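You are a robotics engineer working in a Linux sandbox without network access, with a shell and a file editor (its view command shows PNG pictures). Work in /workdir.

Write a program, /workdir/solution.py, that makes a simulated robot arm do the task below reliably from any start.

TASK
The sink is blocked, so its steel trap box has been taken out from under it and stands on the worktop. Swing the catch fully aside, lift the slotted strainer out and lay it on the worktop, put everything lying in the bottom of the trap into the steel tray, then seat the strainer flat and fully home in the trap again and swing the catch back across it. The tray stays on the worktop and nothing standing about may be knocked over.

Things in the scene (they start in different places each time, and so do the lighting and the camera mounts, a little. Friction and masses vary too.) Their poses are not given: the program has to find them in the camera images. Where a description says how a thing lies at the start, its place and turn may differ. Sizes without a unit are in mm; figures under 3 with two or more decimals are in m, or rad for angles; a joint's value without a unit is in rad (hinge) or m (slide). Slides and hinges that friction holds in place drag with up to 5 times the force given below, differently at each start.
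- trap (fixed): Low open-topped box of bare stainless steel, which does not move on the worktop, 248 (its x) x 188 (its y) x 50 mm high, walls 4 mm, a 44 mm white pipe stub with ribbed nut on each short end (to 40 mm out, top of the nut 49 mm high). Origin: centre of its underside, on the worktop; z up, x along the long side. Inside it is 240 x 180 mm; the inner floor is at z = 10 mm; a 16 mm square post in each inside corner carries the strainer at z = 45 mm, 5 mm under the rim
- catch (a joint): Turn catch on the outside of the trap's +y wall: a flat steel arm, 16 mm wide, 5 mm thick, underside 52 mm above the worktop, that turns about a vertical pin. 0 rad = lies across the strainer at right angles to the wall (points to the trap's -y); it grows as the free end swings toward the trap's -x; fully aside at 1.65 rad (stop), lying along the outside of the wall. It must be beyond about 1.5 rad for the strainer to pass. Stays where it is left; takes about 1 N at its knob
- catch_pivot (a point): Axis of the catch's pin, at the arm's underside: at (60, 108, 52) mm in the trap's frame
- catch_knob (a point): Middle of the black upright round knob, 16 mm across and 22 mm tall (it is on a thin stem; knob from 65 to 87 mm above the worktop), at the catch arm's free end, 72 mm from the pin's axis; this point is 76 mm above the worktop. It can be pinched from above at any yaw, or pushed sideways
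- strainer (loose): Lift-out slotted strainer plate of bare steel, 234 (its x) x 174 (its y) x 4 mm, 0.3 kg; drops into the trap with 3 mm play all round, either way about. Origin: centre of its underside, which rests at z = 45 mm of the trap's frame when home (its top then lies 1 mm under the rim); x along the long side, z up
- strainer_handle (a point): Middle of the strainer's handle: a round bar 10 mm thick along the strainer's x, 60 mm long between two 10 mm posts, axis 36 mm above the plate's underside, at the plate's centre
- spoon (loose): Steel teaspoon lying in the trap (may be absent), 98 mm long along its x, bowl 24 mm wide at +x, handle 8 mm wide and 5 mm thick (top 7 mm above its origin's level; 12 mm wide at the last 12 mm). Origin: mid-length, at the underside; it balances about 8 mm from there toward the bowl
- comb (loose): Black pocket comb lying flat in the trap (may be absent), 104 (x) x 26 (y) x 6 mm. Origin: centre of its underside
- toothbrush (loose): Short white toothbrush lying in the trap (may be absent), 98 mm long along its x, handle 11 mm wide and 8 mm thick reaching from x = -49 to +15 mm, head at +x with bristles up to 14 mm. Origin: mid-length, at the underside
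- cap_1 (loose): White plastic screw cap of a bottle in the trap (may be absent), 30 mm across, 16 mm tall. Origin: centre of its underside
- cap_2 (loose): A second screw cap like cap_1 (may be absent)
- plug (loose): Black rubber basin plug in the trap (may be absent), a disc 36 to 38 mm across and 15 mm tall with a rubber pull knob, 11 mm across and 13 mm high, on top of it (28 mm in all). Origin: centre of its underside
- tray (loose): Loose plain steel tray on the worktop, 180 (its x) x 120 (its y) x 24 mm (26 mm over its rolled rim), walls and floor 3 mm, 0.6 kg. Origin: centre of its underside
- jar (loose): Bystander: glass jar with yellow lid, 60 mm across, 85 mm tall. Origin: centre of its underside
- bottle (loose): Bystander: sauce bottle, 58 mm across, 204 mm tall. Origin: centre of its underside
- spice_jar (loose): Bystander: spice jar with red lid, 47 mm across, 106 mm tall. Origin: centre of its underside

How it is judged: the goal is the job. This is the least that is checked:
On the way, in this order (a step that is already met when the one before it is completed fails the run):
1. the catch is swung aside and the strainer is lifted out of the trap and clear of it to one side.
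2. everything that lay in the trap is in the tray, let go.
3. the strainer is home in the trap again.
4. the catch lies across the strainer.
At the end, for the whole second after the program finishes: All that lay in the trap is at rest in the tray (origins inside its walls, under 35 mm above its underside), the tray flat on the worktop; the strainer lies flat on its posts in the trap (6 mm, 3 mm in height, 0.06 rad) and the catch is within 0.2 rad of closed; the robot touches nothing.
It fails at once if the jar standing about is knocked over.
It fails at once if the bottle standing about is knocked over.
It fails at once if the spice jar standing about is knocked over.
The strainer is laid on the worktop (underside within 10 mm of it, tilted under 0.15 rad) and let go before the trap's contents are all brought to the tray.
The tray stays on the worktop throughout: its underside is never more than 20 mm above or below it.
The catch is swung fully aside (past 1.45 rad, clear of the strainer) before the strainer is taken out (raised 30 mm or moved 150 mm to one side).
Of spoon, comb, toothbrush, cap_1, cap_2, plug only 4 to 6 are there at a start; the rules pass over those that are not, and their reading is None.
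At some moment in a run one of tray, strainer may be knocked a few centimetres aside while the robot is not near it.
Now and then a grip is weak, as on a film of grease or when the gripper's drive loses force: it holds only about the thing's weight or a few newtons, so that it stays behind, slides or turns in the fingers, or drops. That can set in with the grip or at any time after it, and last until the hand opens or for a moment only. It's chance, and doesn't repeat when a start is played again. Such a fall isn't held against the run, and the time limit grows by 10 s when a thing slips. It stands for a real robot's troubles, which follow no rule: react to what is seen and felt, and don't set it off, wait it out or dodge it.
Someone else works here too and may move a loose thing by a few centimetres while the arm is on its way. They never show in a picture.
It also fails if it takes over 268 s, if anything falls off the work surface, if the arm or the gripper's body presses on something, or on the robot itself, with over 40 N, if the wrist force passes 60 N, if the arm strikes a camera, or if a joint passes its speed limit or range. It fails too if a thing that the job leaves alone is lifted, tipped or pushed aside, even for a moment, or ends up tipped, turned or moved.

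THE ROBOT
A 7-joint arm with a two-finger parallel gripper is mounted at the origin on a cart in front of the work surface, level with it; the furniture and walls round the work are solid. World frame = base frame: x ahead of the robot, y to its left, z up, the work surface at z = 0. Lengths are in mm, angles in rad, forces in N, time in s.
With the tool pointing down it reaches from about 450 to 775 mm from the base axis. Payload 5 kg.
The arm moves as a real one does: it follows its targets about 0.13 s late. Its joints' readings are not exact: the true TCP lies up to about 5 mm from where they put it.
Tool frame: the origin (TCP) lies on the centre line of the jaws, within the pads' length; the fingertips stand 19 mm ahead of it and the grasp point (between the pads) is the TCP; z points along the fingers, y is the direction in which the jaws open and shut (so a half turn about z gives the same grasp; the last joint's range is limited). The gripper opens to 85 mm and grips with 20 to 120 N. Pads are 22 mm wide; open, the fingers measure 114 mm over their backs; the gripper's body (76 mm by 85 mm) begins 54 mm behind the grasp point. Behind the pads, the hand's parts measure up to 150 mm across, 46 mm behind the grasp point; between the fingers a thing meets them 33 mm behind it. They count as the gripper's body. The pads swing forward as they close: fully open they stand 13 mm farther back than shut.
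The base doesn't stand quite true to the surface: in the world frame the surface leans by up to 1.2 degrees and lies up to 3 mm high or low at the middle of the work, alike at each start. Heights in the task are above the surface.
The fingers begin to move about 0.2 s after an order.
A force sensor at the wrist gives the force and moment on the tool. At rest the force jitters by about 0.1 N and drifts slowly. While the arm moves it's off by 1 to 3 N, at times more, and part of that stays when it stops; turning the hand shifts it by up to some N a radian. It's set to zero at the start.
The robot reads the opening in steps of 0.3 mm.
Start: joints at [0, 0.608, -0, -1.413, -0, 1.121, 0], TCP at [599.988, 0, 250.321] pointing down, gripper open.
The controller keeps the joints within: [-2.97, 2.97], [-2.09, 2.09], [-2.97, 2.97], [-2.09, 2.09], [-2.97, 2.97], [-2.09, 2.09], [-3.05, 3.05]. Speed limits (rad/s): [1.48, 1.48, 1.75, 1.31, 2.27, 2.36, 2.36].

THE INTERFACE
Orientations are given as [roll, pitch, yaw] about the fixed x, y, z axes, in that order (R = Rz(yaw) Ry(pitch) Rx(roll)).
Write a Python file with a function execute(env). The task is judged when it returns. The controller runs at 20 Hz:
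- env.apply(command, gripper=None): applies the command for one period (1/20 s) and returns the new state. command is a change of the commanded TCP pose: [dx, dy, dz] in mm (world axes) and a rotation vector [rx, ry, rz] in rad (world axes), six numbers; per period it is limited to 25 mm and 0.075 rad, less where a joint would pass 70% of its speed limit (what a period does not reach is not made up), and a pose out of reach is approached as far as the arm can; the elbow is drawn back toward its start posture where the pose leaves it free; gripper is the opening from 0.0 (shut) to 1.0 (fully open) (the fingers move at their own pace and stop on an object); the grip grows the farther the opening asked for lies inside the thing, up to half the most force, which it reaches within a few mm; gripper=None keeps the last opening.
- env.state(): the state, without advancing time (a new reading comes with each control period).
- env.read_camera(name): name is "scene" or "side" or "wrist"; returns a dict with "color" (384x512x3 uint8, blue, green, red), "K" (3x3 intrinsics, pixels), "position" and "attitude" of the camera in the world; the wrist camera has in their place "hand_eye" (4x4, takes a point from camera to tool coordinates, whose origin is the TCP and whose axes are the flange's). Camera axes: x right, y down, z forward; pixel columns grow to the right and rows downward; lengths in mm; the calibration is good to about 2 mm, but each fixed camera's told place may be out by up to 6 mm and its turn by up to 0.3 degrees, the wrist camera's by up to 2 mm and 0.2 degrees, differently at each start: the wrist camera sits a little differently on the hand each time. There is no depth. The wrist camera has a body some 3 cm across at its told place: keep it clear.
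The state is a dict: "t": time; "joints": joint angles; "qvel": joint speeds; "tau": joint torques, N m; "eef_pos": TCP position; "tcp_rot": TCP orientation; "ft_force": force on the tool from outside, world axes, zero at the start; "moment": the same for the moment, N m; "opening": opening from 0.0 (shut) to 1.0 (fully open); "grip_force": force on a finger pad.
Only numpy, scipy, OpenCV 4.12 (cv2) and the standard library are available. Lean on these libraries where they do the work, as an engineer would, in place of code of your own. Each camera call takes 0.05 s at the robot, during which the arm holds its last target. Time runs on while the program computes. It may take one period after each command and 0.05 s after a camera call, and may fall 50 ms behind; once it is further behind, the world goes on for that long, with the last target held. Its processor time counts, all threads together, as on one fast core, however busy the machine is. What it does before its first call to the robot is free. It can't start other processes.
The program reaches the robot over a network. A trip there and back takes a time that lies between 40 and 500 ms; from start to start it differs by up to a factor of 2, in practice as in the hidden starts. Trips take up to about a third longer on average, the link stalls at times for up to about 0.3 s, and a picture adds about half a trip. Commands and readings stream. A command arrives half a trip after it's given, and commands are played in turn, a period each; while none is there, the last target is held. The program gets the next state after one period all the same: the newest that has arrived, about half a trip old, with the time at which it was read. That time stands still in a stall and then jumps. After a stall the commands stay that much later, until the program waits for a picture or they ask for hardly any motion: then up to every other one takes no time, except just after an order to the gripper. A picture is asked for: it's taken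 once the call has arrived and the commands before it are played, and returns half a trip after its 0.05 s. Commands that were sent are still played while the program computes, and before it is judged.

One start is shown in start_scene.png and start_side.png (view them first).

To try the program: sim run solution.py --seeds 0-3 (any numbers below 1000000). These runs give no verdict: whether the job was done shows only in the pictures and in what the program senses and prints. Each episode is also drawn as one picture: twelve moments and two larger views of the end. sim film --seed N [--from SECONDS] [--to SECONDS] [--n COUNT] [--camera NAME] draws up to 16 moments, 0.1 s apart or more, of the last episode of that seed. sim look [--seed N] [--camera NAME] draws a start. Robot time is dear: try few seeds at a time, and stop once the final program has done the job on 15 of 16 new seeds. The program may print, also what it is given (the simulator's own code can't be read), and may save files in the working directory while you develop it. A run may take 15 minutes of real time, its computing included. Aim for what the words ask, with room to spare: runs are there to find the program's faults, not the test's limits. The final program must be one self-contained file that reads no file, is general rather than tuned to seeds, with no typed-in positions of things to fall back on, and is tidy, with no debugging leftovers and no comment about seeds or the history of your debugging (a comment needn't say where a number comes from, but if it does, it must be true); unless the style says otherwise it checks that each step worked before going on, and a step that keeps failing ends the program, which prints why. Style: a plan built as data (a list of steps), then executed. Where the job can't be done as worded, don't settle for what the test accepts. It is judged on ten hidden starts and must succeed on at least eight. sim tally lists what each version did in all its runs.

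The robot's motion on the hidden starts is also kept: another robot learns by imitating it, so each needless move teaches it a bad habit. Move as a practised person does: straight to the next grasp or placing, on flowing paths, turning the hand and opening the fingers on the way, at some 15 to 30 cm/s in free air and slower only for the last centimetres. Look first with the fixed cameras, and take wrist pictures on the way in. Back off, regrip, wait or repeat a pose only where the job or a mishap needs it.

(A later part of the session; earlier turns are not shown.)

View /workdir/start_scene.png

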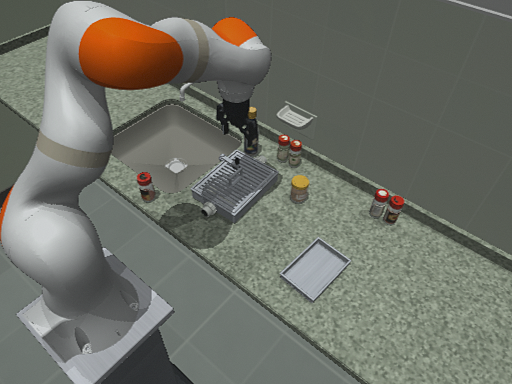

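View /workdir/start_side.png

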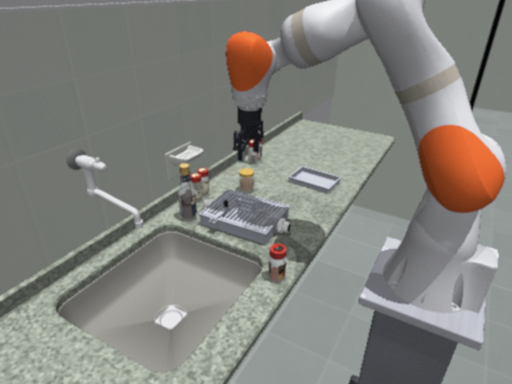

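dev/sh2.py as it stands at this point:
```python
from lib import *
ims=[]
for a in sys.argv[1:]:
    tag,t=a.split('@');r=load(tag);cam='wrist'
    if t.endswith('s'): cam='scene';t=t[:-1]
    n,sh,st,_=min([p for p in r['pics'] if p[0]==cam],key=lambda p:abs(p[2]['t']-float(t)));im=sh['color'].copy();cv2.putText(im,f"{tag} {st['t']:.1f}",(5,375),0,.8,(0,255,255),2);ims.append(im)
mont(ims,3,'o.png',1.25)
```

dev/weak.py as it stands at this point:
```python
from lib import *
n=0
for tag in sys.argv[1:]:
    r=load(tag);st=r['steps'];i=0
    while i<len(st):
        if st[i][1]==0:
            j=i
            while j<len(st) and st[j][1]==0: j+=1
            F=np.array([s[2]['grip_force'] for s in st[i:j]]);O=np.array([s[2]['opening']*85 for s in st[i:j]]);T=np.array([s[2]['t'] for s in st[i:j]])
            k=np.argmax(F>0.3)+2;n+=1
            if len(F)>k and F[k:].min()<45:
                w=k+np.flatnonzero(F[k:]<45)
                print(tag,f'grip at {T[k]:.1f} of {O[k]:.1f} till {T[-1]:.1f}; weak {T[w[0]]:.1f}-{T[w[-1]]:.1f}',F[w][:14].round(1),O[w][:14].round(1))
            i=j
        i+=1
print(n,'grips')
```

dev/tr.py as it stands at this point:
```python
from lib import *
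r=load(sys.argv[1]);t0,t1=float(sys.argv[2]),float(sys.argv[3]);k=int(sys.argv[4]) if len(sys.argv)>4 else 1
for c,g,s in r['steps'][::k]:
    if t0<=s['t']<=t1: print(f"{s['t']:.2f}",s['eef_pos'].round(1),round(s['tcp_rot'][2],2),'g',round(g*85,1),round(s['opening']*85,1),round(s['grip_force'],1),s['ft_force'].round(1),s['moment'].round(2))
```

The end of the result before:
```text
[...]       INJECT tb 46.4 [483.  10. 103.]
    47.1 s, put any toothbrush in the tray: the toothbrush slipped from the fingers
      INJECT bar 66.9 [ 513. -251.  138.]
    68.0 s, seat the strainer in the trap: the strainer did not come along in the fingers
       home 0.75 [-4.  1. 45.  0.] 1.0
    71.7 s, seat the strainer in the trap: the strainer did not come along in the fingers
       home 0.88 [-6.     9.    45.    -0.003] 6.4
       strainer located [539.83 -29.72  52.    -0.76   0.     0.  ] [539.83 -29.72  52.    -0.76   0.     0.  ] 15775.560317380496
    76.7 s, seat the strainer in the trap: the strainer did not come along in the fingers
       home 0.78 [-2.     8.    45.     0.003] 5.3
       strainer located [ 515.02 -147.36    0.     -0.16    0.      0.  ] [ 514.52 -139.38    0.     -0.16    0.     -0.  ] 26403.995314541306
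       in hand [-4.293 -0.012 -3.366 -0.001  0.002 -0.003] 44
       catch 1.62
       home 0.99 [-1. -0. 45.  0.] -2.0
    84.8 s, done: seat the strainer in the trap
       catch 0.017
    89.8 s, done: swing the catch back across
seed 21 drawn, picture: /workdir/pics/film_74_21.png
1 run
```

```bash
cd /workdir/dev && sed -n '/INJECT plug/,$p' out_n.txt | head -40; python3 sh2.py n_19@20.8 n_19@22.4 o_20@9.2 o_20@28 o_20@34 o_20@66 p_21@69 p_21@73 p_21@78 p_21@61.5 p_21@48.5 p_21@26; python3 weak.py o_20 p_21; python3 tr.py p_21 70.3 71.8 2
```

View /workdir/dev/o.png

```text
      INJECT plug 18.4 [ 517. -158.  105.]
       tray shift False [ 0.46 -1.05  0.   -0.  ]
       release [62.   0.  11.5  0. ] 8.6
       strainer shift True [-32.04 -12.46   0.     0.  ]
    19.7 s, put any plug in the tray: the plug did not go down cleanly in the tray
       tray shift True [-0.56  1.22  0.    0.  ]
       strainer shift True [-0.03 -0.02  0.   -0.  ]
       tray shift False [-0.29  0.26  0.    0.  ]
       match plug 0.2 [82. 20.  3.  0.]
       match plug 0.11 [ 22. -53.  10.   0.]
       match plug 0.75 [-15.   3.   0.   0.]
       grasp [ 463.17 -226.69   24.54    0.85] 54 -11.7
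       match plug 0.82 [-15.  -0.   0.   0.]
       grasp [ 461.36 -239.57   24.54   -0.44] 54 -10.7
    22.5 s, put any plug in the tray: the fingers have no room beside the plug
       grasp [ 461.36 -239.57   24.54   -0.44] 54 -10.7
       match plug 0.76 [-16.   1.   0.   0.]
       grasp [ 456.45 -226.99   24.54   -0.43] 54 -8.0
    23.9 s, put any plug in the tray: the fingers have no room beside the plug
       grasp [ 456.45 -226.99   24.54   -0.43] 54 -8.0
       match plug 0.8 [-15.   1.   0.   0.]
       grasp [ 456.5  -226.54   24.54   -0.44] 54 -7.8
    24.5 s, put any plug in the tray: the fingers have no room beside the plug
       grasp [ 456.5  -226.54   24.54   -0.44] 54 -7.8
       match plug 0.8 [-16.   1.   0.   0.]
       grasp [ 457.2  -228.13   24.54   -0.44] 54 -9.1
    24.6 s, put any plug in the tray: the fingers have no room beside the plug
    Giving up: could not put any plug in the tray: the fingers have no room beside the plug
    LOG /workdir/dev/data/r_5288.pkl
seed 19 drawn, picture: /workdir/pics/film_72_19.png
1 run
o_20 grip at 7.5 of 13.0 till 7.7; weak 7.5-7.7 [0. 0. 0. 0. 0.] [13.  13.  12.4  5.9  0.6]
o_20 grip at 11.2 of 7.7 till 11.7; weak 11.4-11.7 [11.6  9.3  8.7  8.   1.3  0. ] [9.5 9.5 9.5 9.5 7.4 0.6]
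o_20 grip at 26.3 of 31.9 till 26.6; weak 26.3-26.6 [0. 0. 0. 0. 0. 0. 0.] [31.9 31.9 31.3 24.8 18.6 10.1  2.4]
o_20 grip at 32.9 of 19.8 till 33.1; weak 32.9-33.1 [0. 0. 0. 0. 0. 0.] [19.8 19.8 19.2 13.9  5.3  0.3]
o_20 grip at 52.2 of 28.7 till 52.5; weak 52.2-52.5 [0. 0. 0. 0. 0. 0. 0.] [28.7 28.7 28.7 23.9 16.6  9.2  1.8]
p_21 grip at 24.6 of 32.2 till 24.9; weak 24.6-24.9 [0. 0. 0. 0. 0. 0. 0. 0.] [32.2 32.2 32.2 27.5 20.1 12.7  6.5  0.3]
p_21 grip at 46.8 of 13.6 till 47.1; weak 46.8-47.1 [0. 0. 0. 0. 0. 0.] [13.6 13.6 13.6  8.9  2.7  0. ]
p_21 grip at 67.3 of 12.7 till 67.5; weak 67.3-67.5 [0. 0. 0. 0. 0.] [12.7 12.7 12.7  8.   1.2]
p_21 grip at 70.8 of 31.9 till 71.2; weak 70.8-71.2 [0. 0. 0. 0. 0. 0. 0. 0. 0.] [31.9 31.9 31.9 30.7 23.6 16.3  8.9  1.5  0. ]
p_21 grip at 75.8 of 44.0 till 76.2; weak 75.8-76.2 [0. 0. 0. 0. 0. 0. 0. 0. 0. 0.] [44.  44.  44.  39.3 31.9 24.5 17.1 10.9  3.3  0. ]
30 grips
70.39 [539.5  64.8 130.8] -0.16 g 32.0 31.9 0.0 [0.3 0.4 1.2] [ 0.01 -0.01 -0.01]
70.49 [539.5  64.9 119.8] -0.16 g 32.0 31.9 0.0 [0.5 0.5 0.7] [ 0.01 -0.   -0.01]
70.59 [539.3  64.7 106.9] -0.16 g 32.0 31.9 0.0 [ 0.   1.  -0.6] [ 0.    0.   -0.02]
70.69 [539.1  64.6  97.4] -0.16 g 32.0 31.9 0.0 [ 0.2  0.4 -0.4] [ 0.01  0.01 -0.01]
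70.79 [539.1  64.5  90.4] -0.16 g 0.0 31.9 0.0 [ 0.1  0.3 -0.7] [ 0.01  0.   -0.01]
70.89 [539.   64.5  87. ] -0.16 g 0.0 31.9 0.0 [ 0.8  0.1 -0.2] [ 0.03  0.   -0.02]
70.99 [539.   64.5  86.1] -0.16 g 0.0 30.7 0.0 [ 0.4 -0.1  0.5] [ 0.03  0.02 -0.01]
71.09 [539.1  64.5  86. ] -0.16 g 0.0 16.3 0.0 [0.5 0.1 0.4] [ 0.03  0.01 -0.01]
71.19 [539.1  64.5  85.9] -0.16 g 0.0 1.5 0.0 [0.3 0.1 0.5] [ 0.03  0.01 -0.01]
71.29 [539.1  64.5  85.9] -0.16 g 26.0 0.0 0.0 [0.3 0.2 0.6] [ 0.03  0.02 -0.01]
71.38 [539.1  64.5  85.9] -0.16 g 26.0 0.0 0.0 [0.3 0.3 0.6] [ 0.02  0.01 -0.01]
71.49 [539.1  64.5  85.9] -0.16 g 26.0 0.0 0.0 [0.3 0.2 0.5] [ 0.02  0.01 -0.01]
71.59 [539.1  64.5  85.9] -0.16 g 26.0 8.3 0.0 [0.5 0.  0.5] [ 0.03  0.01 -0.01]
71.69 [539.1  64.5  85.9] -0.16 g 26.0 23.1 0.0 [0.2 0.2 0.6] [ 0.02  0.01 -0.02]
71.79 [539.1  64.5  85.9] -0.16 g 26.0 26.0 0.0 [0.4 0.4 0.4] [ 0.02  0.02 -0.01]
```

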